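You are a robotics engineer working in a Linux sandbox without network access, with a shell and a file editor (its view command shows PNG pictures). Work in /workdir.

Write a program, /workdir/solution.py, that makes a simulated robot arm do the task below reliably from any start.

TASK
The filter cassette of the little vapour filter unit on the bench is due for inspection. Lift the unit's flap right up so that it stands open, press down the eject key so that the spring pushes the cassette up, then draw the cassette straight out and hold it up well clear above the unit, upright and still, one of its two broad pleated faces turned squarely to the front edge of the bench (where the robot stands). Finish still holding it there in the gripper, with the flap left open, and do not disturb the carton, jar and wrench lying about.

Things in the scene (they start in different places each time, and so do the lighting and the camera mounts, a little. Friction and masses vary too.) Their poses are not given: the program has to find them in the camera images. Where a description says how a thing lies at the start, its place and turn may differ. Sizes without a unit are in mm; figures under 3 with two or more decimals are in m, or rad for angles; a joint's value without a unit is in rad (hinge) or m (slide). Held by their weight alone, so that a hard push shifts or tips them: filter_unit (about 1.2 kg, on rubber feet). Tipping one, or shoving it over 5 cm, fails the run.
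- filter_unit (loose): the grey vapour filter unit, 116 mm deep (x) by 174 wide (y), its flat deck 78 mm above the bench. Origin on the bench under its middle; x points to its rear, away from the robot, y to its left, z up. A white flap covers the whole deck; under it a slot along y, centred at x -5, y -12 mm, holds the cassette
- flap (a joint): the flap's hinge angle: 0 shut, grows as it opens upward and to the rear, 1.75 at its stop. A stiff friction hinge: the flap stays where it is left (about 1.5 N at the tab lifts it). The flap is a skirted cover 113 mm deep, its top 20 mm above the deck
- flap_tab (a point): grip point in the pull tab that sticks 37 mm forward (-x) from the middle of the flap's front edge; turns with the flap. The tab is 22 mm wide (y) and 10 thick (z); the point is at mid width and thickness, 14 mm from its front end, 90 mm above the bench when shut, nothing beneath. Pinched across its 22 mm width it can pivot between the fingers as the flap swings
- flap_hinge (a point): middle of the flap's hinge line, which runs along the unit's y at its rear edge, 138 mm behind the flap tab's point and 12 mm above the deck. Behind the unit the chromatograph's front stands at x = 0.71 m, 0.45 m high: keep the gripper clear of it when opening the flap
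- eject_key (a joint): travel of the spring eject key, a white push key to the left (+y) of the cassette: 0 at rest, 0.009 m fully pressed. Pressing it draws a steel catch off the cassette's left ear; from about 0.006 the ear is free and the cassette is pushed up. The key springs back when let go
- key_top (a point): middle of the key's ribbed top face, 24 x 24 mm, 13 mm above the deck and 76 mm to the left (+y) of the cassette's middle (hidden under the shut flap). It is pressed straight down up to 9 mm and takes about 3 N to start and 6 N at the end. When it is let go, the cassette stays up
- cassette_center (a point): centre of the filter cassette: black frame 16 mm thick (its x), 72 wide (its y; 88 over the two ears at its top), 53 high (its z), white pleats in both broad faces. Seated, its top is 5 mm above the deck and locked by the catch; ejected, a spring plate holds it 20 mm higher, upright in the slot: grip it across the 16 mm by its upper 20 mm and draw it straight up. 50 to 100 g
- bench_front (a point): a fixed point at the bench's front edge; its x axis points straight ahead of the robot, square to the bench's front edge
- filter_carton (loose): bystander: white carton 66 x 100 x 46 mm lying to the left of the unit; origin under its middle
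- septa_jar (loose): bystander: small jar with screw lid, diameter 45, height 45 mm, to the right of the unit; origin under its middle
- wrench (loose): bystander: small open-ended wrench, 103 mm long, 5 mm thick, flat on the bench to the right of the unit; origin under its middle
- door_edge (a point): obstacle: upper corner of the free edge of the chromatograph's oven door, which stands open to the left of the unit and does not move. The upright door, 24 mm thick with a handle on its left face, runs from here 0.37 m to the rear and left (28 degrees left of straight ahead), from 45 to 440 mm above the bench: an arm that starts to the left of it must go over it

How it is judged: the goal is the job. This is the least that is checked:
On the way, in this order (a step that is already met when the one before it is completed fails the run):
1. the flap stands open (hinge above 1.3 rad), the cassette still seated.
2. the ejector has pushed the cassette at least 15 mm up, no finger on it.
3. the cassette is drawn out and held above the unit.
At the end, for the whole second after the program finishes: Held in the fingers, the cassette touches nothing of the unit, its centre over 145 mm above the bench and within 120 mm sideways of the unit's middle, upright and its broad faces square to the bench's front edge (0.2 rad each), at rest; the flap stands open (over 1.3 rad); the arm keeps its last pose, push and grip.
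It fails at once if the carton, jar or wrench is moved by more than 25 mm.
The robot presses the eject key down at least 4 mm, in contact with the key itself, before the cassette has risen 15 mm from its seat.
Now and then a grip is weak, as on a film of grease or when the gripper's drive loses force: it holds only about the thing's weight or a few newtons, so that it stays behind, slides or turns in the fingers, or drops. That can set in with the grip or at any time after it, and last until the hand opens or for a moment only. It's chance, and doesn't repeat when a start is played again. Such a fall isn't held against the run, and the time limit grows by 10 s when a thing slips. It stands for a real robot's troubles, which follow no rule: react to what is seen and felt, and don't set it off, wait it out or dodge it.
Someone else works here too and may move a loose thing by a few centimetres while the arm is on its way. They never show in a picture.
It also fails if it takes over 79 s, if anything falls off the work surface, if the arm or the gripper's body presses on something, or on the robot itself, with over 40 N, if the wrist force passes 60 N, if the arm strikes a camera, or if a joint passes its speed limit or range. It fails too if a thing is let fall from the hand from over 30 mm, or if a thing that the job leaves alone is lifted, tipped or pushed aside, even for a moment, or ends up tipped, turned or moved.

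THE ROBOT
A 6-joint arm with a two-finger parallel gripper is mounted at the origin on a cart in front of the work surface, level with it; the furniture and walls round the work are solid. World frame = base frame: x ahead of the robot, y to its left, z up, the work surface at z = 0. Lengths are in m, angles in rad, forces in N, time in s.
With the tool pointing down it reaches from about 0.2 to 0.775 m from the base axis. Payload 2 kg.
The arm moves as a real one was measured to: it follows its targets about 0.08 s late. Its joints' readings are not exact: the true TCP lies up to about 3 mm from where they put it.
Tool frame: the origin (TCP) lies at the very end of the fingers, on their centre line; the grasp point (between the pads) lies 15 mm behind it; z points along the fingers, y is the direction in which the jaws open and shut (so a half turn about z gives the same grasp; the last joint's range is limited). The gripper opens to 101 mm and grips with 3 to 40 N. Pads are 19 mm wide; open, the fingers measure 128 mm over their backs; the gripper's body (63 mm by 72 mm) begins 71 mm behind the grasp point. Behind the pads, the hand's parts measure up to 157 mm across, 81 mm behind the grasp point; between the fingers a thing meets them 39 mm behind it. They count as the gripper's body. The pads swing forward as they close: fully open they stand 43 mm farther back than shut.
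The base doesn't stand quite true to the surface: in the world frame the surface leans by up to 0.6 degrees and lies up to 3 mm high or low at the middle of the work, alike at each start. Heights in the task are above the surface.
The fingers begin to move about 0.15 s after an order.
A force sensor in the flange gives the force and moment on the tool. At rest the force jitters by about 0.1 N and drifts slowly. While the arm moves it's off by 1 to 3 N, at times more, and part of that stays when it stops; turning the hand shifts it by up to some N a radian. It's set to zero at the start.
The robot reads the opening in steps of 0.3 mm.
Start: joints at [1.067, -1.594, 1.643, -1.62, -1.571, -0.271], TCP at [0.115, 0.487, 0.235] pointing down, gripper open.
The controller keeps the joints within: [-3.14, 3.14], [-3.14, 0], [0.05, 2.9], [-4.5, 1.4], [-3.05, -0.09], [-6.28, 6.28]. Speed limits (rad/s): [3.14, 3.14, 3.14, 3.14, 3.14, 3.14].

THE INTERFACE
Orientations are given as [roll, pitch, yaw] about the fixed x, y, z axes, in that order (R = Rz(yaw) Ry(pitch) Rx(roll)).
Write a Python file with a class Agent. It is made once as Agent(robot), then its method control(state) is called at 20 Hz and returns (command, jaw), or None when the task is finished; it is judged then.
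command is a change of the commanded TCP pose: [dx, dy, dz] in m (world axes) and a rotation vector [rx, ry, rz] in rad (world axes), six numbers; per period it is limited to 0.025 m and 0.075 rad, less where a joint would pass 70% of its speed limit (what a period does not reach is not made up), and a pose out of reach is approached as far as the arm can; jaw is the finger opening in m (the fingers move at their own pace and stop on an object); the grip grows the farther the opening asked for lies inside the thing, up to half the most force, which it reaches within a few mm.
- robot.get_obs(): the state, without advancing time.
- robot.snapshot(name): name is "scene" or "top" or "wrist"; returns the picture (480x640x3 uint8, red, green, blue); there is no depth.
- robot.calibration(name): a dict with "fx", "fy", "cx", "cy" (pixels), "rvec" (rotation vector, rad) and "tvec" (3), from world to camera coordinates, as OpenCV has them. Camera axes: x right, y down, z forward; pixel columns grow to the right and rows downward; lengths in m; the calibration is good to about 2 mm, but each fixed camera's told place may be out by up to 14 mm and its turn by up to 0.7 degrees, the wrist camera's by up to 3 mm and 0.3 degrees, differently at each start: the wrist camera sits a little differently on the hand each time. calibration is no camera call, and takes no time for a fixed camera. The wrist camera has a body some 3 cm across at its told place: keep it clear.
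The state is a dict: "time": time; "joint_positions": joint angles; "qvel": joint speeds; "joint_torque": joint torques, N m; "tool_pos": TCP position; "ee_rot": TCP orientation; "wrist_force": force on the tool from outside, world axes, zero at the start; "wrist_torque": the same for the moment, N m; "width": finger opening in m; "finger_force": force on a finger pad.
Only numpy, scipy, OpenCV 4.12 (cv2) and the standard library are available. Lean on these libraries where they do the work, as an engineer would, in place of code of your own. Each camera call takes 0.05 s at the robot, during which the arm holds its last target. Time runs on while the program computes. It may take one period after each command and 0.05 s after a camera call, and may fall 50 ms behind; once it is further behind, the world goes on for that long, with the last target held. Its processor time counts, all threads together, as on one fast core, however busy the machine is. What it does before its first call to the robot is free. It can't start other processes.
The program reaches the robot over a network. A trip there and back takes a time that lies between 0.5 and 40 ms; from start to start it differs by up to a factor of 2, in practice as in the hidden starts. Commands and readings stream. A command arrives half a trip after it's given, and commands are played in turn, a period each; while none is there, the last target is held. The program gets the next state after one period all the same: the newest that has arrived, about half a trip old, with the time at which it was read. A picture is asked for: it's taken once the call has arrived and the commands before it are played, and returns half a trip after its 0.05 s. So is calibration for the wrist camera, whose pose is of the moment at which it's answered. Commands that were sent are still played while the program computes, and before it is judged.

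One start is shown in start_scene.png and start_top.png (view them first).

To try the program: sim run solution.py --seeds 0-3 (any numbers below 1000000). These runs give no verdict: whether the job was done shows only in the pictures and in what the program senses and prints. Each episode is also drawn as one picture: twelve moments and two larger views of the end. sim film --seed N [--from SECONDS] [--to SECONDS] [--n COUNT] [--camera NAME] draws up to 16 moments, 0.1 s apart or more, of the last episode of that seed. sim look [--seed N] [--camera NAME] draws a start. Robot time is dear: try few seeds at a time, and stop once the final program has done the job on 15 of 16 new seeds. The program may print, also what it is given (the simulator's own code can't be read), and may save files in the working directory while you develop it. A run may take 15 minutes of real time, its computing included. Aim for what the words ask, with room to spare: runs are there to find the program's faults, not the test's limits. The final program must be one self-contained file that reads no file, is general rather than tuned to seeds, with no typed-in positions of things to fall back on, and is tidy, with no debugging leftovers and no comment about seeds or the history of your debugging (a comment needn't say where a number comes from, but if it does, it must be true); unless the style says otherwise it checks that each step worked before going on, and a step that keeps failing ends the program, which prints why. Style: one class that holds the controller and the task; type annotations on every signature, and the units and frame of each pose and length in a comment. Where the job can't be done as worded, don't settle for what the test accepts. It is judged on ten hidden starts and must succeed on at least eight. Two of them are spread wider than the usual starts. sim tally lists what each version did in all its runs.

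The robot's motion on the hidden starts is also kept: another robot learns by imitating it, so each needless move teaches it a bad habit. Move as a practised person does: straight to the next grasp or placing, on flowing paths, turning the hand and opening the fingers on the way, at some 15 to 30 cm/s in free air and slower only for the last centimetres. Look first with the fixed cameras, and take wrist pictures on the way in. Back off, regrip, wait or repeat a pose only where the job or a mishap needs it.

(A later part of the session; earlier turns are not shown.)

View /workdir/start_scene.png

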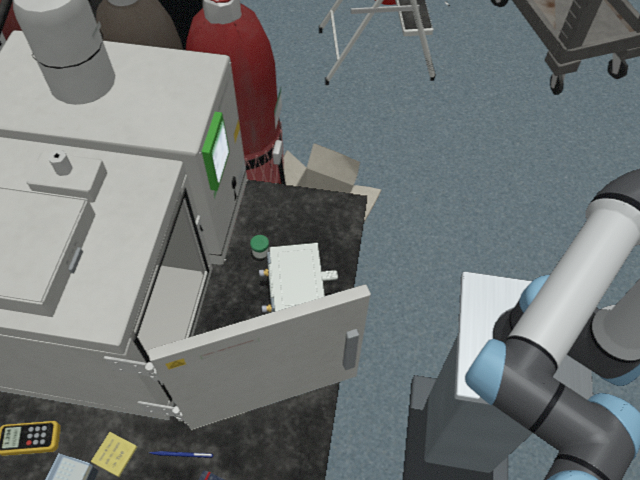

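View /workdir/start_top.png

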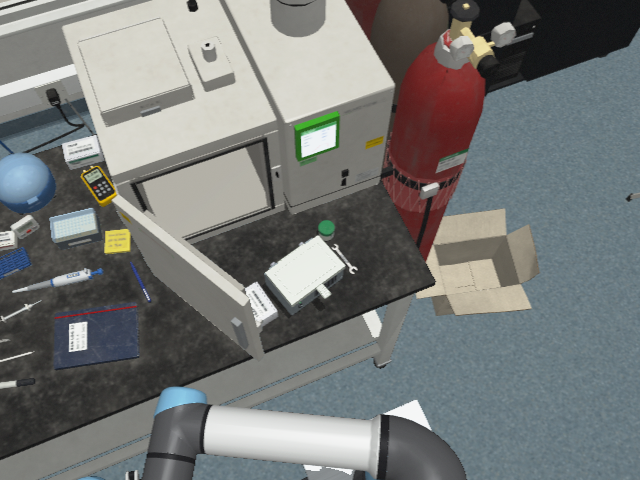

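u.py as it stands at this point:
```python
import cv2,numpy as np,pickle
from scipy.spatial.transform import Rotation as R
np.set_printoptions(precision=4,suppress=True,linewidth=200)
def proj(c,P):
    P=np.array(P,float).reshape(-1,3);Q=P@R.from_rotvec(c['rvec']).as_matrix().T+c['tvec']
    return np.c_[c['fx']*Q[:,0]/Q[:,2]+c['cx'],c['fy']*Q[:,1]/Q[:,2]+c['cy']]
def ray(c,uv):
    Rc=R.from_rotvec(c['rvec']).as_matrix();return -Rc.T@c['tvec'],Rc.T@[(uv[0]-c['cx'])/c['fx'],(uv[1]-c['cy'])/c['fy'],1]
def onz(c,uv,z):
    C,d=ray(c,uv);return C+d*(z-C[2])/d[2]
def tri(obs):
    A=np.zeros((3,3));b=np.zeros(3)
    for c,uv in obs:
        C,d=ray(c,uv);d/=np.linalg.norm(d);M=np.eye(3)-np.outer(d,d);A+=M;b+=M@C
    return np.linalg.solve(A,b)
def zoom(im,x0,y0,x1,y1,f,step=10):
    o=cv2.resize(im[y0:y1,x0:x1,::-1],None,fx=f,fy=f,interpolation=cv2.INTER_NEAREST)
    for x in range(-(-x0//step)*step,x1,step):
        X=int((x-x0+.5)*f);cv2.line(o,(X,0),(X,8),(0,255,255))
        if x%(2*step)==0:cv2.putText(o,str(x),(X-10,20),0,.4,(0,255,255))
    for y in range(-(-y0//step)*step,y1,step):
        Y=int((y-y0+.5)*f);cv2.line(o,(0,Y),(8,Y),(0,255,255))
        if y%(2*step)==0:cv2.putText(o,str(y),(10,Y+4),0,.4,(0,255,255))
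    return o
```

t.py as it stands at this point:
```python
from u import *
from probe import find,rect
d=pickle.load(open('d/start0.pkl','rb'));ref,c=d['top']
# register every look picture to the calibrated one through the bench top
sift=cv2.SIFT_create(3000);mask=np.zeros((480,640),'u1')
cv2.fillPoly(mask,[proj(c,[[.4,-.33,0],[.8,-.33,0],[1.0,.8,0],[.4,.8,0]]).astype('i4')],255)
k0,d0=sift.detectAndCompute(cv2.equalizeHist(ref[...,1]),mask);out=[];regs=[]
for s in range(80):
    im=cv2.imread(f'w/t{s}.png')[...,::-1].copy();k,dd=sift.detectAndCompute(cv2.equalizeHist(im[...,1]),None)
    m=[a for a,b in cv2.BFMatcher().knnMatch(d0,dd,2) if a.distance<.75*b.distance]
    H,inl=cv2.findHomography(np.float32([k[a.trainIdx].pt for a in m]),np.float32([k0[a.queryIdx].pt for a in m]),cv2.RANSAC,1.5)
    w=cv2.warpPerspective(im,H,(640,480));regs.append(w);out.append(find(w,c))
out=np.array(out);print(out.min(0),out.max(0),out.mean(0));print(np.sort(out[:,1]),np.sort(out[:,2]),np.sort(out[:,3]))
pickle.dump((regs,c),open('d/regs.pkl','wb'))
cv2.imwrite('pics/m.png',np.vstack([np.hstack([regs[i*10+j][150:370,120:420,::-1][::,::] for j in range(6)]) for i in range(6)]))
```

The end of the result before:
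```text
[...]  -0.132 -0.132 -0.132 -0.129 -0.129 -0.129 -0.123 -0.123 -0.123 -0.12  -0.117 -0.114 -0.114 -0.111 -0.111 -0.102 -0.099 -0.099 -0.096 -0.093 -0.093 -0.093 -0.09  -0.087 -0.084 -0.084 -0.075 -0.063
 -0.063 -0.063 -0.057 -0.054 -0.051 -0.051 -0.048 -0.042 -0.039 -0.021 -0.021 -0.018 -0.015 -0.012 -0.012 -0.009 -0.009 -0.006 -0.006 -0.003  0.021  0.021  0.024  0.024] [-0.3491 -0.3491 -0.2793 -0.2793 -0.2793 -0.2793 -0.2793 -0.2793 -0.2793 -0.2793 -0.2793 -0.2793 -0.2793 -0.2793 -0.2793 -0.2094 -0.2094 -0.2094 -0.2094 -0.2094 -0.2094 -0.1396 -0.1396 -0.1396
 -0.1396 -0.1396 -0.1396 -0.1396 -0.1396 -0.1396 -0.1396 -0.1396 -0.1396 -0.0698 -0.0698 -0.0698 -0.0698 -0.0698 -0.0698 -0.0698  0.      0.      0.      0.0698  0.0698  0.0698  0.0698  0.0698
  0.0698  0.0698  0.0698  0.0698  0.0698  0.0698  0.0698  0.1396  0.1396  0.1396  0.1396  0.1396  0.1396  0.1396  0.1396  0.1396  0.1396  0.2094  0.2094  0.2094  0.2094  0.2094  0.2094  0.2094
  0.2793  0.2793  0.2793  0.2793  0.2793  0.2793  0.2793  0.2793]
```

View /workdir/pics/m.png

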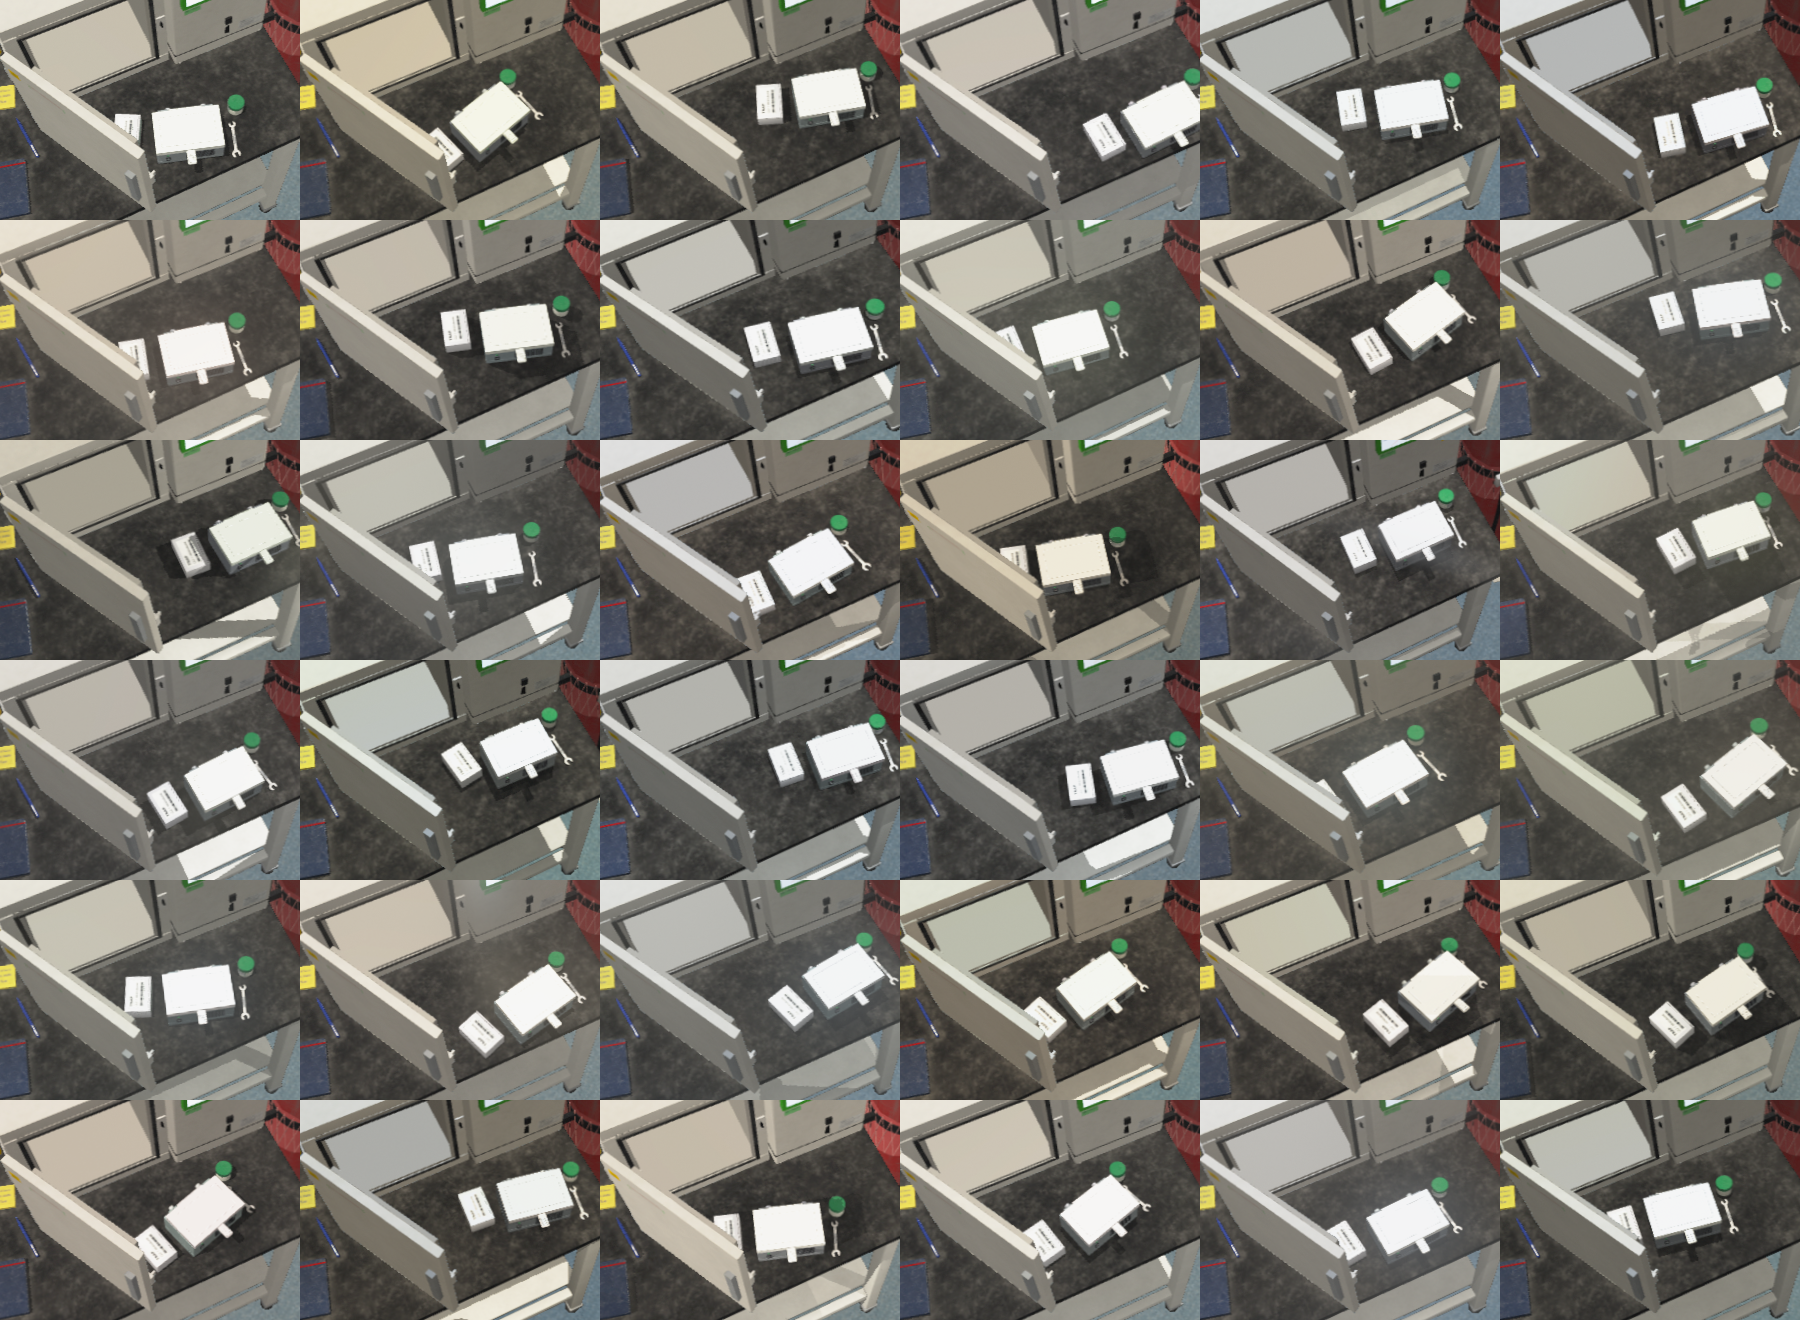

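```bash
cd /workdir; cat > solution.py <<'E'
from __future__ import annotations

from typing import Any, Callable, Generator, Optional, Sequence

import cv2
import numpy as np
from scipy.interpolate import BSpline
from scipy.optimize import least_squares
from scipy.spatial.transform import Rotation

Array = np.ndarray
Command = tuple[Array, float]
Steps = Generator[Command, None, Any]
Camera = tuple[Array, Array, Array]

PERIOD = 0.05
UP = np.array([0.0, 0.0, 1.0])
HINGE = np.array([0.058, 0.0, 0.090])
TAB_RADIUS = 0.138
FLAP_FRONT, FLAP_REAR, FLAP_HALF = -0.057, 0.056, 0.087
FLAP_TOP, SKIRT_BOTTOM = 0.098, 0.082
KEY = np.array([-0.005, 0.064, 0.091])
SLOT = np.array([-0.005, -0.012, 0.078])
GRASP_DEPTH = 0.015
PAD_CORNER = np.array([0.0088, 0.0504, -0.0447])


class Agent:
    def __init__(self, robot: Any) -> None:
        cv2.setNumThreads(1)
        self.robot = robot
        self.state = robot.get_obs()
        self.pos = np.array(self.state["tool_pos"])
        self.rot = Rotation.from_euler("xyz", self.state["ee_rot"])
        self.vel = np.zeros(3)
        self.jaw = float(self.state["width"])
        self.unit = np.zeros(4)
        self.steps = self._job()

    def control(self, state):
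        self.state = state
        return next(self.steps, None)

    def _world(self, p, unit=None):
        unit = self.unit if unit is None else unit
        c, s = np.cos(unit[3]), np.sin(unit[3])
        return np.asarray(p) @ np.array([[c, s, 0], [-s, c, 0], [0, 0, 1]]) + unit[:3]

    def _attitude(self, yaw, tilt=0.0):
        return Rotation.from_euler("ZY", [yaw, np.pi - tilt])

    def _tab(self, angle):
        return self._world(HINGE + TAB_RADIUS * np.array([-np.cos(angle), 0, np.sin(angle)]))

    def _send(self, pos, rot):
        step = pos - self.pos
        turn = (rot * self.rot.inv()).as_rotvec()
        self.pos, self.rot, self.vel = np.array(pos), rot, step / PERIOD
        return np.r_[step, turn], self.jaw

    def _hold(self, n):
        for _ in range(n):
            yield self._send(self.pos, self.rot)

    def _glide(self, points, rot, turn=(0.0, 1.0), until=0.0, speed=0.28):
        pts = [self.pos]
        v0 = np.linalg.norm(self.vel)
        if v0 > 0.02:
            pts.append(self.pos + self.vel / v0 * min(0.15 * v0, 0.4 * np.linalg.norm(points[0] - self.pos)))
        pts = np.array(pts + list(points))
        k = min(2, len(pts) - 1)
        knots = np.r_[[0] * k, np.linspace(0, 1, len(pts) - k + 1), [1] * k]
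        curve = BSpline(knots, pts, k)(np.linspace(0, 1, 400))
        arc = np.r_[0, np.cumsum(np.linalg.norm(np.diff(curve, axis=0), axis=1))]
        s = np.linspace(0, arc[-1], 200)
        ds = s[1]
        curve = np.column_stack([np.interp(s, arc, c) for c in curve.T])
        u = np.clip((s / s[-1] - turn[0]) / (turn[1] - turn[0]), 0, 1)
        share = u * u * (3 - 2 * u)
        rv = (rot * self.rot.inv()).as_rotvec()
        bend = np.linalg.norm(np.gradient(np.gradient(curve, ds, axis=0), ds, axis=0), axis=1)
        v = np.minimum(speed, 0.03 + 3.0 * (s[-1] - s))
        v = np.minimum(v, np.sqrt(0.8 / (bend + 1e-6)))
        v = np.minimum(v, 1.3 / (np.linalg.norm(rv) * np.gradient(share, ds) + 1e-6))
        v[0], v[-1] = v0, 0
        a = 0.7
        v = np.sqrt(np.minimum.accumulate(v**2 - 2 * a * s) + 2 * a * s)
        v = np.sqrt(np.maximum(np.minimum.accumulate((v**2 + 2 * a * s)[::-1])[::-1] - 2 * a * s, 0))
        t = np.r_[0, np.cumsum(2 * ds / (v[1:] + v[:-1]))]
        rot0 = self.rot
        for tt in np.arange(PERIOD, t[-1] + PERIOD, PERIOD):
            yield self._send(np.array([np.interp(tt, t, c) for c in curve.T]), Rotation.from_rotvec(rv * np.interp(tt, t, share)) * rot0)
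            if until > 0 and s[-1] - np.interp(tt, t, s) < until:
                return
        self.vel = np.zeros(3)

    def _camera(self, name):
        c = self.robot.calibration(name)
        K = np.array([[c["fx"], 0, c["cx"]], [0, c["fy"], c["cy"]], [0, 0, 1]])
        Rc = Rotation.from_rotvec(c["rvec"]).as_matrix()
        return K, Rc, -Rc.T @ c["tvec"]

    @staticmethod
    def _project(cam, p):
        q = (p - cam[2]) @ (cam[0] @ cam[1]).T
        return q[..., :2] / q[..., 2:]

    def _calibrate_wrist(self):
        K, Rc, C = self._camera("wrist")
        Rt = self.rot.as_matrix()
        told = (K, Rc @ Rt, Rt.T @ (C - self.pos))
        grey = cv2.cvtColor(self.robot.snapshot("wrist"), cv2.COLOR_RGB2GRAY)
        corners = PAD_CORNER * [[1, -1, 1], [1, 1, 1]]
        seen = []
        for side, uv in zip((-1, 1), self._project(told, corners).astype(int)):
            window = grey[uv[1] - 20:uv[1] + 21, uv[0] - 20:uv[0] + 21]
            dark = cv2.threshold(window, 0, 1, cv2.THRESH_BINARY_INV | cv2.THRESH_OTSU)[1]
            v, u = np.nonzero(cv2.morphologyEx(dark, cv2.MORPH_OPEN, np.ones((3, 3))))
            k = np.argmin(side * u + v)
            seen.append(uv + [u[k] - 20 - side / 2, v[k] - 20.5])
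        fit = least_squares(lambda d: (self._project(told, corners - d) - seen).ravel(), np.zeros(3), x_scale=1e-3)
        print("mount", fit.x * 1000, fit.fun)
        self.mount = (K, told[1], told[2] + fit.x)

    def _wrist_picture(self):
        a = self.robot.get_obs()
        img = self.robot.snapshot("wrist")
        b = self.robot.get_obs()
        f = np.clip(1 - 0.05 / max(b["time"] - a["time"], 0.05), 0, 1)
        ra, rb = (Rotation.from_euler("xyz", o["ee_rot"]) for o in (a, b))
        Rt = (Rotation.from_rotvec(f * (rb * ra.inv()).as_rotvec()) * ra).as_matrix()
        p = a["tool_pos"] + f * (b["tool_pos"] - a["tool_pos"])
        K, Rm, Cm = self.mount
        return img, (K, Rm @ Rt.T, p + Rt @ Cm)

    def _match(self, grey, cam, z, centre, reach, yaws, pattern, size, res=0.003):
        n, m = int(size / res), int((size + reach) / res)
        K, Rc, C = cam
        H = K @ Rc @ np.column_stack([[res, 0, 0], [0, res, 0], np.r_[centre - m * res, z] - C])
        plan = cv2.warpPerspective(grey, H, (2 * m + 1,) * 2, flags=cv2.INTER_LINEAR | cv2.WARP_INVERSE_MAP, borderMode=cv2.BORDER_REPLICATE).astype(np.float32)
        X, Y = np.meshgrid(*[np.arange(-n, n + 1, dtype=np.float32) * res] * 2)
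        best = (-np.inf, None)
        for yaw in yaws:
            c, s = np.cos(yaw), np.sin(yaw)
            light, dark = pattern(X * c + Y * s, Y * c - X * s)
            t = (light / light.sum() - dark / dark.sum()).astype(np.float32)
            _, score, _, at = cv2.minMaxLoc(cv2.matchTemplate(plan, t, cv2.TM_CCORR))
            if score > best[0]:
                best = (score, np.r_[centre + (np.array(at) - (m - n)) * res, 0, yaw])
        return best

    @staticmethod
    def _flap_pattern(x, y):
        d = np.minimum(np.maximum(abs(x) - 0.0565, abs(y) - FLAP_HALF), np.maximum(abs(x + 0.07) - 0.024, abs(y) - 0.011))
        return (d < 0) & (d > -0.012), (d > 0) & (d < 0.012)

    def _hidden(self, cam, uv):
        K, Rm, Cm = self.mount
        rays = np.c_[uv, np.ones(len(uv))] @ np.linalg.inv(K).T @ Rm
        hit = Cm + rays * ((0.010 - Cm[0]) / np.minimum(rays[:, 0], -1e-6))[:, None]
        return (hit[:, 2] < 0.004) & (abs(hit[:, 1]) < self.state["width"] / 2 + 0.018 - 0.6 * hit[:, 2])

    def _fit_edges(self, grey, cam, edges, unit, reach):
        pts, tang = [], []
        for a, b in edges:
            a, b = np.array(a), np.array(b)
            n = max(4, int(np.linalg.norm(b - a) / 0.005))
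            pts.append(a + np.outer((np.arange(n) + 0.5) / n, b - a))
            tang.append(np.tile((b - a) / n / 4, (n, 1)))
        pts, tang = np.vstack(pts), np.vstack(tang)
        uv = self._project(cam, self._world(pts, unit))
        t = self._project(cam, self._world(pts + tang, unit)) - uv
        normal = np.c_[-t[:, 1], t[:, 0]] / np.linalg.norm(t, axis=1)[:, None]
        offs = np.arange(-reach - 1, reach + 1.1, 0.5)
        grid = (uv[:, None] + offs[None, :, None] * normal[:, None]).astype(np.float32)
        prof = cv2.remap(grey.astype(np.float32), grid[..., 0], grid[..., 1], cv2.INTER_LINEAR, borderMode=cv2.BORDER_REPLICATE)
        drop = prof[:, :-4] - prof[:, 4:]
        k = drop.argmax(1)
        w = np.where(abs(np.arange(drop.shape[1]) - k[:, None]) <= 3, np.maximum(drop, 0) ** 2, 0) + 1e-9
        found = (w * offs[2:-2]).sum(1) / w.sum(1)
        seen = ~self._hidden(cam, uv) & (uv > 4).all(1) & (uv < [635, 475]).all(1)
        ok = seen & (drop.max(1) > 10)
        P, N, T = pts[ok], normal[ok], (uv + found[:, None] * normal)[ok]
        def res(x):
            return np.r_[((self._project(cam, self._world(P, x)) - T) * N).sum(1), x[2] / 0.004]
        fit = least_squares(res, unit, loss="soft_l1", f_scale=0.5, x_scale=[1e-3, 1e-3, 1e-3, 1e-2], xtol=1e-5, ftol=1e-4)
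        return fit.x, (abs(fit.fun[:-1]) < 1.2).sum() / max(seen.sum(), 1)

    def _look_at_shut_flap(self):
        img, cam = self._wrist_picture()
        grey = img.min(2)
        score, unit = self._match(grey, cam, FLAP_TOP, self.unit[:2], 0.07, self.unit[3] + np.arange(-4, 5) * 0.06, self._flap_pattern, 0.125)
        f, r, h, z, zs = FLAP_FRONT, FLAP_REAR, FLAP_HALF, FLAP_TOP, SKIRT_BOTTOM
        outline = [((f, -h, z), (r, -h, z)), ((r, -h, z), (r, h, z)), ((r, h, z), (f, h, z))]
        front = [((f, h, z), (f, .015, z)), ((f, -.015, z), (f, -h, z)), ((f, h, zs), (f, .015, zs)), ((f, -.015, zs), (f, -h, zs))]
        unit, q = self._fit_edges(grey, cam, outline + front, unit, 8)
        unit, q = self._fit_edges(grey, cam, outline + front, unit, 3)
        print("look", round(self.state["time"], 2), round(score), unit.round(4), round(q, 2))
        self.unit = unit

    def _job(self):
        top = self.robot.snapshot("top").min(2)
        cam = self._camera("top")
        self._calibrate_wrist()
        score, self.unit = self._match(top, cam, FLAP_TOP, np.array([0.5, 0.0]), 0.3, np.arange(-8, 9) * 0.08, self._flap_pattern, 0.125, 0.004)
        print("top", score, self.unit)
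        tilt = 0.2
        self.jaw = 0.05
        start = self.pos.copy()
        def grip(angle):
            rot = self._attitude(self.unit[3], tilt)
            return self._tab(angle) + rot.apply([0, 0, GRASP_DEPTH + 0.002]), rot
        g, rot = grip(0)
        yield from self._glide([np.r_[(start + 0.15 * (g - start))[:2], 0.5], np.r_[g[:2], 0.5], g + 0.15 * UP, g], rot, (0, 0.7), until=0.26)
        self._look_at_shut_flap()
        g, rot = grip(0)
        yield from self._glide([g + 0.1 * UP, g], rot, (0, 0.5), until=0.15)
        self._look_at_shut_flap()
        g, rot = grip(0)
        yield from self._glide([g + 0.07 * UP, g], rot, (0, 0.5), until=0.04)
        self._look_at_shut_flap()
        g, rot = grip(0)
        yield from self._glide([g + 0.02 * UP, g], rot, (0, 0.5))
        self._look_at_shut_flap()
        self.jaw = 0.019
        yield from self._hold(12)
        for u in np.linspace(0, 1, 46)[1:]:
            yield self._send(*grip(1.68 * u * u * (3 - 2 * u)))
        self.jaw = 0.04
        yield from self._hold(6)
        self._wrist_picture()
        rot = self._attitude(self.unit[3] + np.pi / 2)
        key = self._world(KEY)
        yield from self._glide([self._world([0.02, 0, 0.25]), self._world([-0.03, 0.03, 0.24]), key + 0.11 * UP], rot, (0.3, 1))
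        self.jaw = 0
        yield from self._hold(4)
        self._wrist_picture()
        yield from self._glide([key + 0.05 * UP], rot)
        yield from self._hold(4)
        self._wrist_picture()
        self.robot.snapshot("top"); self.robot.snapshot("scene")
        yield from self._glide([key + 0.004 * UP], rot)
        yield from self._hold(4)
        self._wrist_picture()
        f0 = self.state["wrist_force"]
        while self.pos[2] > key[2] - 0.012 and (self.state["wrist_force"] - f0)[2] < 9:
            yield self._send(self.pos - 0.0007 * UP, rot)
        yield from self._hold(4)
        self._wrist_picture()
        yield from self._glide([key + 0.03 * UP], rot)
        self.jaw = 0.034
        yield from self._hold(4)
        self._wrist_picture()
        g = self._world(SLOT + [0, 0, 0.006])
        yield from self._glide([g + 0.04 * UP], rot)
        yield from self._hold(4)
        self._wrist_picture()
        yield from self._glide([g], rot)
        self._wrist_picture()
        self.jaw = 0.008
        yield from self._hold(12)
        self._wrist_picture()
        yield from self._glide([g + 0.05 * UP], rot, speed=0.08)
        self._wrist_picture()
        yield from self._glide([g + 0.12 * UP], self._attitude(np.pi / 2))
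        yield from self._hold(4)
        self._wrist_picture()
        self.robot.snapshot("top"); self.robot.snapshot("scene")
E
cat > wrap.py <<'E'

import pickle as _pk, os as _os, time as _tm
_Base = Agent
class _Rob:
    def __init__(s, r, log): s.r=r; s.log=log
    def get_obs(s): return s.r.get_obs()
    def calibration(s,n):
        c=s.r.calibration(n); s.log['cal'][n]=c; return c
    def snapshot(s,n):
        a=s.r.get_obs(); im=s.r.snapshot(n); b=s.r.get_obs()
        s.log['pic'].append(dict(name=n,img=im,a=a,b=b,unit=np.array(getattr(s.ag,'unit',0)))); return im
class Agent(_Base):
    def __init__(s, robot):
        s.log={'st':[],'pic':[],'cal':{}}
        r=_Rob(robot,s.log); r.ag=s
        super().__init__(r)
    def _wrist_picture(s):
        o=super()._wrist_picture(); s.log['pic'][-1]['cam']=o[1]; return o
    def _save(s):
        s.log['mount']=getattr(s,'mount',None)
        for n in ('top','scene'): s.log['cal'][n]=s.robot.r.calibration(n)
        k=len([f for f in _os.listdir('/workdir/d') if f.startswith('run')])
        _pk.dump(s.log,open(f'/workdir/d/run{k}.pkl','wb')); print('log',k)
    def control(s,st):
        try: o=super().control(st)
        except BaseException:
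            s._save(); raise
        s.log['st'].append((st,s.pos.copy(),s.rot.as_rotvec(),s.jaw))
        if o is None: s._save()
        return o
E
cat solution.py wrap.py > dev.py
cat > t.py <<'E'
from u import *
import solution as S, time
L=pickle.load(open('d/fly0.pkl','rb'));d=pickle.load(open('d/start0.pkl','rb'))
class Rob:
    def get_obs(s): return s.q.pop(0) if s.q else d['obs']
    q=[]
    def calibration(s,n): return d[n][1]
    def snapshot(s,n): return s.im if s.im is not None else d[n][0]
    im=None
r=Rob();a=S.Agent(r);t=time.time();a.control(d['obs']);print(time.time()-t)
for p in [p for p in L['pic'] if p[0]=='wrist']:
    r.im=p[1];r.q=[p[4],p[5]];a.state=p[4];t=time.time();a._look_at_shut_flap();print(time.time()-t)
E
python3 t.py
```

```text
mount [ 1.192  -0.6783  1.1251] [-0.0002 -0.4466  0.0002  0.4463]
top 143.17486572265625 [ 0.528  0.     0.    -0.32 ]
0.03251385688781738
look 4.22 130 [ 0.5242 -0.0026 -0.     -0.3155] 0.54
0.02745509147644043
look 4.68 125 [ 0.5213 -0.0011  0.0011 -0.3115] 0.77
0.03317761421203613
look 5.6 118 [ 0.5215 -0.001   0.0001 -0.3085] 0.89
0.02711629867553711
look 6.12 107 [ 0.5217 -0.0007 -0.0006 -0.3087] 1.0
0.026395082473754883
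look 7.03 73 [ 0.5217 -0.0001 -0.0001 -0.3065] 0.98
0.021192550659179688
look 7.81 70 [ 0.5218 -0.0002 -0.0002 -0.3064] 0.98
0.020095348358154297
look 8.47 76 [ 0.5218 -0.0002 -0.0002 -0.3064] 0.98
0.020034074783325195
look 9.14 79 [ 0.5218 -0.0003 -0.0002 -0.3063] 0.99
0.023476600646972656
```

```bash
cd /workdir; cat > show.py <<'E'
import sys
from u import *
L=pickle.load(open(f'd/run{sys.argv[1]}.pkl','rb'))
a=int(sys.argv[2]) if len(sys.argv)>2 else 0
P=L['pic'][a:a+12];ims=[]
for i,p in enumerate(P):
    im=p['img'][...,::-1].copy();cv2.putText(im,f"{a+i} t={p['a']['time']:.2f}",(5,20),0,.6,(0,255,255),2);ims.append(im)
while len(ims)%3: ims.append(ims[0]*0)
cv2.imwrite('pics/m.png',np.vstack([np.hstack(ims[i:i+3]) for i in range(0,len(ims),3)]))
E
cat > trace.py <<'E'
import sys
from u import *
L=pickle.load(open(f'd/run{sys.argv[1]}.pkl','rb'));t0,t1,k=float(sys.argv[2]),float(sys.argv[3]),int(sys.argv[4])
for st,p,r,j in [x for x in L['st'] if t0<=x[0]['time']<=t1][::k]: print(f"{st['time']:.2f}",(st['tool_pos']*1000).round(1),((p-st['tool_pos'])*1000).round(1),st['wrist_force'].round(1),f"w {st['width']*1000:.1f} j {j*1000:.1f} ff {st['finger_force']:.1f}")
E
sim run dev.py --seeds 0; python3 show.py 0 5; python3 trace.py 0 4.5 30 2
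```

View /workdir/pics/m.png

```text
seed 0: stopped at 11.88 s: the force at the wrist passed 60 N (11.88 s)
  peaks (forces smoothed over 0.04 s; joint_speed as a share of its limit): {'wrist_N': 61.47, 'joint_speed': 0.49}
  printed:
    mount [ 1.19203969 -0.67841033  1.12512085] [-1.56907542e-04 -4.46529348e-01  1.56869093e-04  4.46286030e-01]
    top 143.16554260253906 [ 0.528  0.     0.    -0.32 ]
    look 3.22 125 [ 0.5223 -0.0013  0.0006 -0.3192] 0.5
    look 3.67 107 [ 0.5194 -0.001   0.0044 -0.3083] 0.85
    look 4.13 53 [ 5.195e-01 -3.000e-04  1.400e-03 -3.059e-01] 0.95
    look 4.8 47 [ 0.4838  0.0745 -0.0013 -0.4051] 0.13
seed 0 drawn, picture: /workdir/pics/film_4_0.png
1 run
Traceback (most recent call last):
  File "/workdir/show.py", line 3, in <module>
    L=pickle.load(open(f'd/run{sys.argv[1]}.pkl','rb'))
                  ~~~~^^^^^^^^^^^^^^^^^^^^^^^^^^^^^^^^
FileNotFoundError: [Errno 2] No such file or directory: 'd/run0.pkl'
Traceback (most recent call last):
  File "/workdir/trace.py", line 3, in <module>
    L=pickle.load(open(f'd/run{sys.argv[1]}.pkl','rb'));t0,t1,k=float(sys.argv[2]),float(sys.argv[3]),int(sys.argv[4])
                  ~~~~^^^^^^^^^^^^^^^^^^^^^^^^^^^^^^^^
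FileNotFoundError: [Errno 2] No such file or directory: 'd/run0.pkl'
```

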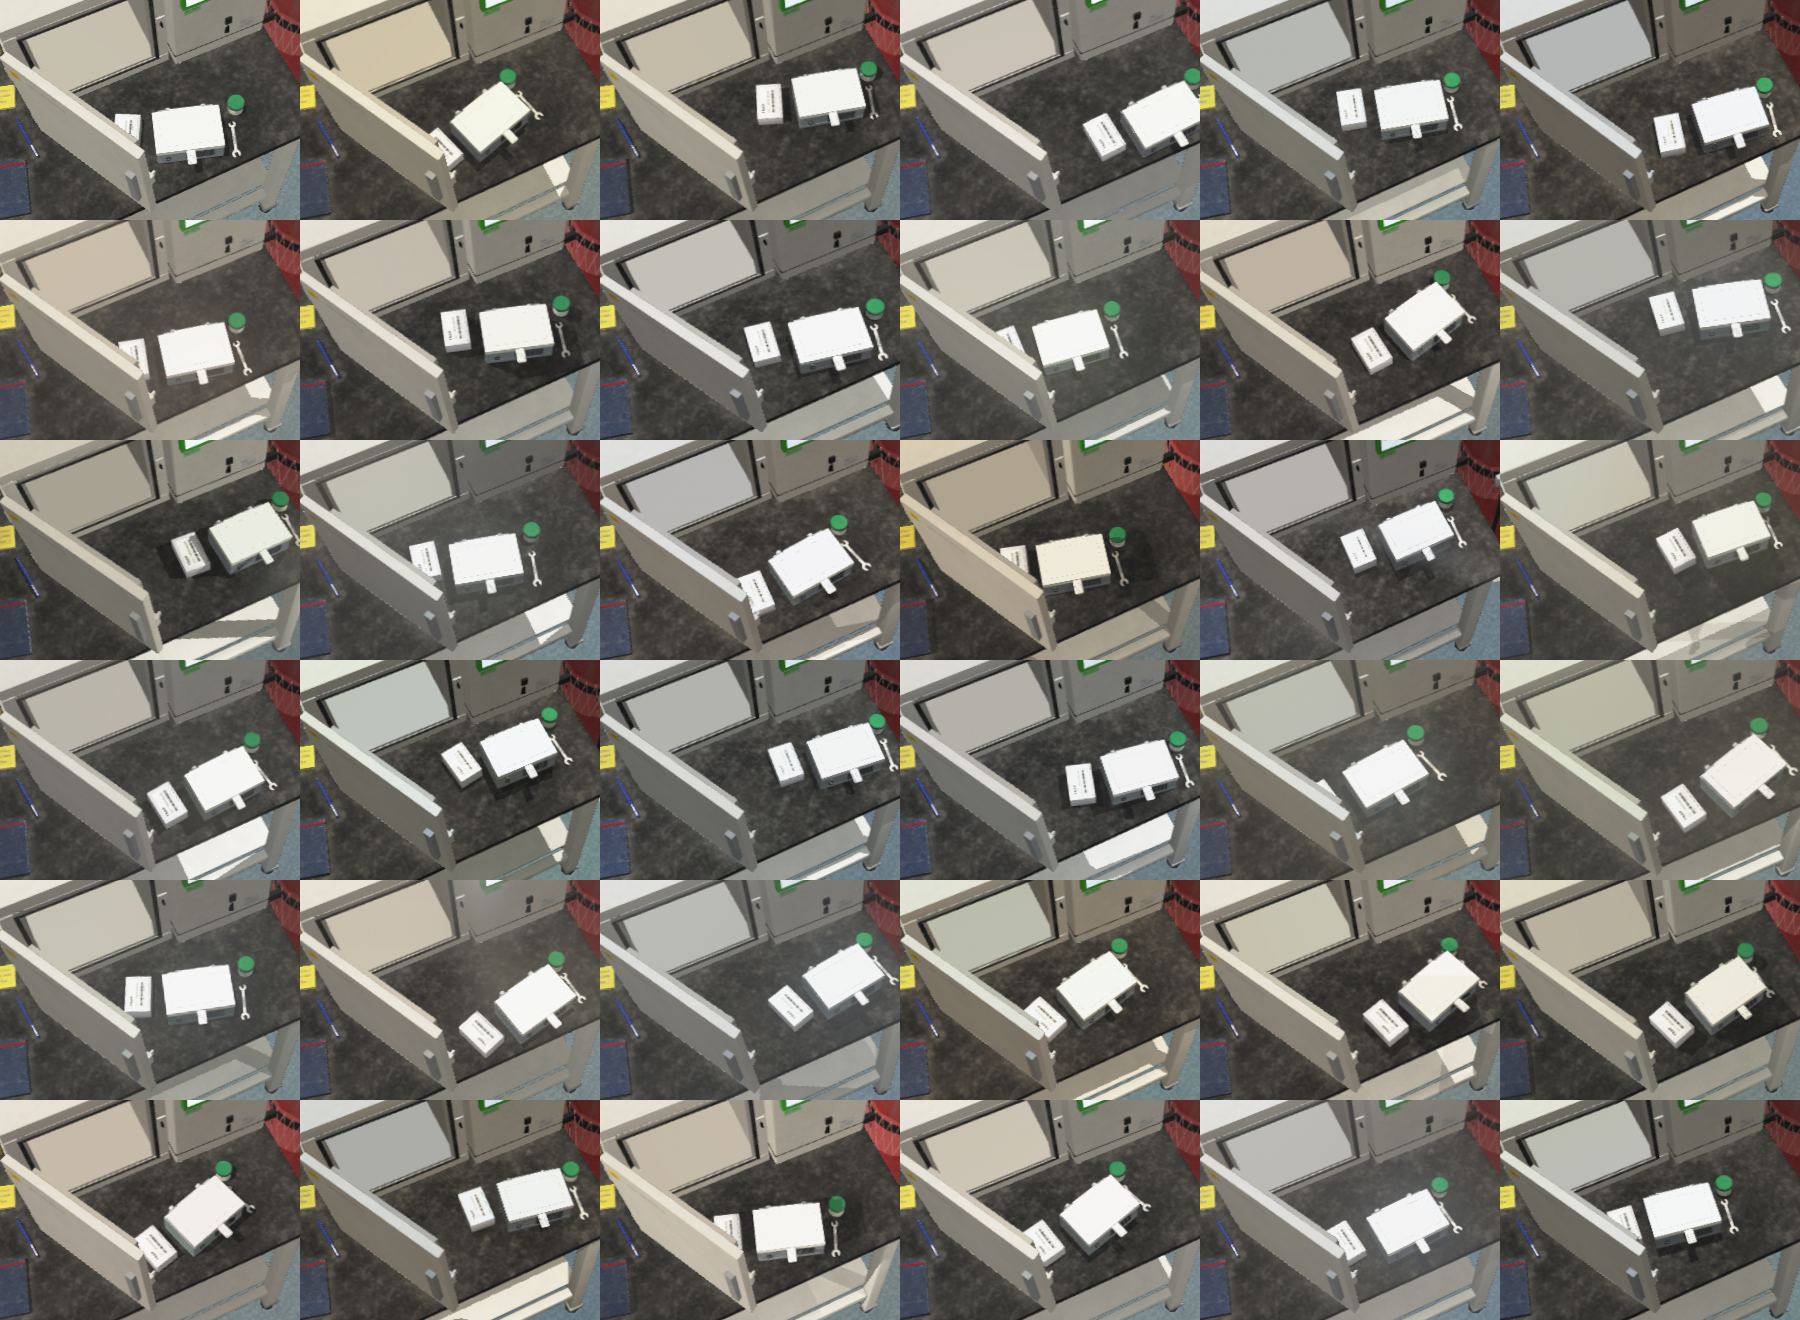

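```bash
cd /workdir; cat > wrap.py <<'E'

import pickle as _pk, os as _os
_Base = Agent
class _Rob:
    def __init__(s, r, f): s.r=r; s.f=f
    def put(s,*a): _pk.dump(a,s.f); s.f.flush()
    def get_obs(s): return s.r.get_obs()
    def calibration(s,n):
        c=s.r.calibration(n); s.put('cal',n,c); return c
    def snapshot(s,n):
        a=s.r.get_obs(); im=s.r.snapshot(n); b=s.r.get_obs()
        s.put('pic',dict(name=n,img=im,a=a,b=b,unit=np.array(getattr(s.ag,'unit',0)),flap=getattr(s.ag,'flap',0))); return im
class Agent(_Base):
    def __init__(s, robot):
        k=0
        while True:
            try: f=open(f'/workdir/d/run{k}.pkl','xb'); break
            except FileExistsError: k+=1
        print('log',k)
        r=_Rob(robot,f); r.ag=s
        super().__init__(r)
        for n in ('top','scene'): r.calibration(n)
    def _wrist_picture(s):
        o=super()._wrist_picture(); s.robot.put('cam',o[1],s.mount); return o
    def control(s,st):
        o=super().control(st)
        s.robot.put('st',(st,s.pos.copy(),s.rot.as_rotvec(),s.jaw))
        return o
E
cat >> u.py <<'E'
def load(k):
    L={'st':[],'pic':[],'cal':{}};f=open(f'/workdir/d/run{k}.pkl','rb')
    while True:
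        try:r=pickle.load(f)
        except Exception:return L
        if r[0]=='cal':L['cal'][r[1]]=r[2]
        elif r[0]=='cam':L['pic'][-1]['cam']=r[1];L['mount']=r[2]
        else:L[r[0]].append(r[1])
E
sed -i "s/pickle.load(open(f'd\/run{sys.argv\[1\]}.pkl','rb'))/load(sys.argv[1])/" show.py trace.py
python3 - <<'E'
s=open('solution.py').read()
s=s.replace("        self.unit = unit\n","        if q > 0.4:\n            self.unit = unit\n")
s=s.replace("""(0, 0.5))
        self._look_at_shut_flap()
        self.jaw = 0.019""","""(0, 0.5))
        self._wrist_picture()
        self.jaw = 0.019""")
open('solution.py','w').write(s)
E
cat solution.py wrap.py > dev.py; sim run dev.py --seeds 0; python3 show.py 0 5; python3 trace.py 0 4.5 30 2
```

View /workdir/pics/m.png

```text
seed 0: stopped at 11.88 s: the force at the wrist passed 60 N (11.88 s)
  peaks (forces smoothed over 0.04 s; joint_speed as a share of its limit): {'wrist_N': 63.75, 'joint_speed': 0.49}
  printed:
    log 0
    mount [ 1.19203969 -0.67841033  1.12512085] [-1.56907542e-04 -4.46529348e-01  1.56869093e-04  4.46286030e-01]
    top 143.16554260253906 [ 0.528  0.     0.    -0.32 ]
    look 3.22 125 [ 0.5223 -0.0013  0.0006 -0.3192] 0.5
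    look 3.67 107 [ 0.5194 -0.001   0.0044 -0.3083] 0.85
    look 4.13 53 [ 5.195e-01 -3.000e-04  1.400e-03 -3.059e-01] 0.95
seed 0 drawn, picture: /workdir/pics/film_5_0.png
1 run
4.50 [446.4  22.8  91.4] [ 0.1  0.1 -8.9] [-6.7 -4.4 -1.4] w 50.0 j 50.0 ff 0.0
4.60 [446.4  22.8  84.5] [ 0.1  0.  -6.6] [-6.6 -3.9 -1.1] w 50.0 j 50.0 ff 0.0
4.70 [446.4  22.8  79.4] [ 0.1 -0.  -4.5] [-7.  -4.4 -0.7] w 50.0 j 50.0 ff 0.0
4.80 [446.4  22.8  75.8] [ 0.  -0.  -1.1] [-7.  -4.3 -1.7] w 50.0 j 19.0 ff 0.0
4.96 [446.4  22.8  74.7] [ 0. -0.  0.] [-6.9 -4.2 -1.2] w 50.0 j 19.0 ff 0.0
5.06 [446.4  22.8  74.7] [-0.  0.  0.] [-6.8 -4.2 -1.5] w 46.0 j 19.0 ff 0.0
5.16 [446.4  22.8  74.7] [0. 0. 0.] [-7.1 -4.4 -1.3] w 33.2 j 19.0 ff 0.0
5.26 [446.7  23.3  74.9] [-0.3 -0.4 -0.2] [-10.7  -2.8   7.9] w 21.3 j 19.0 ff 19.8
5.36 [446.7  23.2  75. ] [-0.3 -0.4 -0.3] [-8.5 -0.5  4.6] w 21.3 j 19.0 ff 19.5
5.46 [446.7  23.2  75. ] [-0.3 -0.4  0. ] [-8.5 -0.9  4.3] w 21.3 j 19.0 ff 19.5
5.56 [446.6  23.2  75.1] [-0.2 -0.4  2.5] [-5.5 -1.2 -0.2] w 21.3 j 19.0 ff 19.0
5.66 [446.5  23.1  76.7] [ 0.1 -0.4  6. ] [-3.3 -2.5 -4.1] w 21.3 j 19.0 ff 18.5
5.76 [446.5  23.   80.7] [ 0.7 -0.5  9. ] [-4.  -2.9 -4.9] w 21.3 j 19.0 ff 18.4
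5.86 [446.9  22.9  87.1] [ 1.5 -0.7 11.6] [-4.2 -2.7 -5. ] w 21.3 j 19.0 ff 18.5
5.96 [447.9  22.6  95.4] [ 2.7 -1.1 13.8] [-4.7 -2.1 -4.8] w 21.3 j 19.0 ff 18.5
6.06 [449.6  22.1 105.2] [ 4.3 -1.7 15.4] [-5.5 -1.6 -5.1] w 21.3 j 19.0 ff 18.7
6.16 [452.5  21.2 116.4] [ 6.2 -2.3 16.6] [-7.2 -1.3 -4.7] w 21.3 j 19.0 ff 18.9
6.26 [456.8  19.9 128.4] [ 8.2 -2.9 17.1] [-8.2 -1.8 -4.6] w 21.3 j 19.0 ff 19.1
6.36 [462.6  18.1 140.8] [10.4 -3.6 17. ] [-7.9 -1.6 -4.3] w 21.3 j 19.0 ff 19.4
6.46 [469.9  15.8 153.2] [12.4 -4.3 16.2] [-8.5 -1.1 -4.4] w 21.3 j 19.0 ff 19.6
6.56 [478.8  13.  165.1] [14.2 -4.9 14.9] [-10.2  -1.8  -3.8] w 21.3 j 19.0 ff 19.9
6.66 [489.    9.8 176.1] [15.6 -5.4 13.2] [-8.2  0.  -2.7] w 21.3 j 19.0 ff 20.3
6.76 [500.4   6.2 185.9] [16.6 -5.7 11.1] [-10.3  -0.2  -1.4] w 21.3 j 19.0 ff 20.7
6.86 [512.6   2.4 194.2] [17.  -5.9  8.8] [-9.4  0.2 -0.3] w 21.3 j 19.0 ff 21.0
6.96 [525.1  -1.5 200.8] [16.9 -5.8  6.6] [-10.2  -0.2  -0.5] w 21.3 j 19.0 ff 21.3
7.06 [537.6  -5.5 205.9] [16.1 -5.6  4.5] [-9.9  0.5  0.5] w 21.3 j 19.0 ff 21.7
7.16 [549.7  -9.3 209.3] [14.9 -5.2  2.6] [-9.1  0.8  2.2] w 21.3 j 19.0 ff 22.1
7.26 [560.8 -12.8 211.5] [13.1 -4.6  1.2] [-9.8  0.5  1.6] w 21.3 j 19.0 ff 22.4
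7.36 [570.8 -16.  212.6] [10.9 -3.9  0.1] [-9.2  0.   3.4] w 21.3 j 19.0 ff 22.8
7.46 [579.1 -18.6 212.9] [ 8.3 -3.1 -0.6] [-9.3  0.4  3.7] w 21.3 j 19.0 ff 23.0
7.56 [585.7 -20.7 212.8] [ 5.5 -2.2 -0.8] [-8.6  0.2  4.7] w 21.3 j 19.0 ff 23.2
7.66 [590.1 -22.1 212.6] [ 2.3 -1.2 -0.7] [-8.7 -0.2  5.6] w 21.3 j 19.0 ff 23.3
7.76 [592.3 -22.7 212.5] [ 0.1 -0.5 -0.6] [-8.4  0.2  6.4] w 21.3 j 40.0 ff 23.4
7.86 [592.6 -22.8 212.5] [-0.2 -0.4 -0.6] [-8.8 -0.1  6.1] w 21.3 j 40.0 ff 23.4
7.96 [592.4 -23.2 212. ] [-0.  -0.1 -0.1] [-7.1 -4.1 -1.4] w 31.5 j 40.0 ff 0.0
8.12 [592.4 -23.3 211.9] [-2.7  0.9  2. ] [-6.8 -4.  -1.4] w 40.0 j 40.0 ff 0.0
8.22 [590.6 -22.7 213. ] [-9.2  3.1  6.8] [-6.6 -4.2 -1.5] w 40.0 j 40.0 ff 0.0
8.32 [584.1 -20.6 217.4] [-16.7   6.2  11.6] [-5.9 -4.9 -1.7] w 40.0 j 40.0 ff 0.0
8.42 [572.2 -16.3 225.5] [-22.    9.7  13.3] [-6.3 -5.1 -1.3] w 40.0 j 40.0 ff 0.0
8.52 [555.9  -9.2 235.6] [-18.2   9.6   8.6] [-7.9 -3.8 -1. ] w 40.0 j 40.0 ff 0.0
8.62 [541.9  -1.8 242.8] [-12.    7.7   3.6] [-7.3 -6.1 -1.4] w 40.0 j 40.0 ff 0.0
8.72 [532.5   4.1 245.9] [-8.7  6.8  1. ] [-6.7 -6.   0. ] w 40.0 j 40.0 ff 0.0
8.82 [525.8   9.3 246.9] [-6.9  6.6 -0.6] [-7.2 -5.8 -2. ] w 40.0 j 40.0 ff 0.0
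8.92 [520.6  14.2 246.6] [-5.3  6.9 -2. ] [-7.4 -7.3 -0. ] w 40.0 j 40.0 ff 0.0
9.02 [516.5  19.3 245.2] [-3.5  7.1 -3.4] [-7.2 -8.2 -0.4] w 40.0 j 40.0 ff 0.0
9.12 [513.8  24.6 242.8] [-1.5  7.  -4.5] [-7.2 -9.3  0.3] w 40.0 j 40.0 ff 0.0
9.22 [512.5  29.9 239.6] [ 0.3  6.8 -5.4] [ -6.9 -10.4  -1.1] w 40.0 j 40.0 ff 0.0
9.32 [512.7  34.9 235.7] [ 1.9  6.4 -6. ] [-5.8 -9.7 -0.4] w 40.0 j 40.0 ff 0.0
9.42 [514.   39.8 231.3] [ 3.2  6.3 -6.7] [ -5.4 -10.9   0.5] w 40.0 j 40.0 ff 0.0
9.52 [516.3  44.4 226.4] [ 4.8  6.5 -7.8] [ -5.6 -10.9  -0.3] w 40.0 j 40.0 ff 0.0
9.62 [519.8  49.2 220.7] [ 5.7  6.2 -8.1] [ -2.7 -11.4   0.7] w 40.0 j 40.0 ff 0.0
9.72 [524.2  53.9 214.6] [ 4.9  4.6 -6.4] [ -4.  -11.5  -0.7] w 40.0 j 40.0 ff 0.0
9.82 [527.9  57.5 209.5] [ 3.9  3.2 -4.7] [ -2.6 -11.3  -0.2] w 40.0 j 40.0 ff 0.0
9.92 [530.9  60.  205.9] [ 2.8  2.1 -3.2] [ -3.  -11.4   0.2] w 40.0 j 40.0 ff 0.0
10.02 [533.1  61.6 203.4] [ 0.9  0.6 -1. ] [ -3.6 -11.3  -0.6] w 40.0 j 0.0 ff 0.0
10.12 [533.9  62.3 202.4] [0.1 0.  0. ] [ -2.5 -11.3   0.2] w 40.0 j 0.0 ff 0.0
10.22 [534.   62.3 202.3] [ 0.  -0.  -0.8] [ -2.9 -11.4   0.2] w 36.1 j 0.0 ff 0.0
10.38 [534.1  62.3 201.9] [-0.1  0.  -7.4] [ -3.1 -11.4   0.7] w 14.8 j 0.0 ff 0.0
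10.48 [534.2  62.3 197.2] [ -0.2   0.  -16.3] [ -2.5 -11.4   1.3] w 2.3 j 0.0 ff 0.0
10.58 [534.2  62.3 185.8] [ -0.2   0.  -17.5] [ -2.8 -11.7   1. ] w 0.0 j 0.0 ff 0.0
10.68 [534.   62.3 172.4] [  0.   -0.  -13.4] [ -2.1 -11.6   0.9] w -0.0 j 0.0 ff 0.0
10.78 [534.   62.3 162. ] [ 0.1 -0.  -9.9] [ -8.2 -10.3  11.8] w -0.0 j 0.0 ff 4.9
10.88 [534.2  62.4 155.1] [-0.2 -0.1 -8.1] [ -7.1 -10.2  11.5] w -0.0 j 0.0 ff 4.4
10.98 [534.7  62.3 150.1] [-0.7 -0.  -6.9] [ -7.8 -10.9  17.4] w -0.0 j 0.0 ff 3.7
11.08 [534.4  62.3 145.5] [-0.4  0.  -3.1] [ -7.4 -11.6  10.7] w -0.0 j 0.0 ff 2.6
11.18 [534.2  62.3 143.2] [-0.2  0.  -0.9] [ -7.2 -11.1   9.1] w -0.0 j 0.0 ff 2.3
11.28 [534.2  62.3 143.1] [-0.2  0.  -1.6] [ -7.4 -11.4   9.5] w -0.0 j 0.0 ff 2.3
11.55 [534.3  62.3 142.6] [-0.3  0.  -8.1] [ -7.7 -10.9  11.2] w -0.0 j 0.0 ff 2.4
11.65 [534.5  62.2 137.9] [ -0.4   0.1 -15.3] [ -7.  -11.5  11.4] w -0.0 j 0.0 ff 2.1
11.75 [534.3  62.2 127.1] [ -0.3   0.1 -13.9] [ -5.9 -12.8   6.2] w -0.0 j 0.0 ff 1.2
11.85 [534.4  62.3 117.3] [ -0.4  -0.1 -11.1] [-30.6  -4.9  70.6] w -0.0 j 0.0 ff 24.5
```

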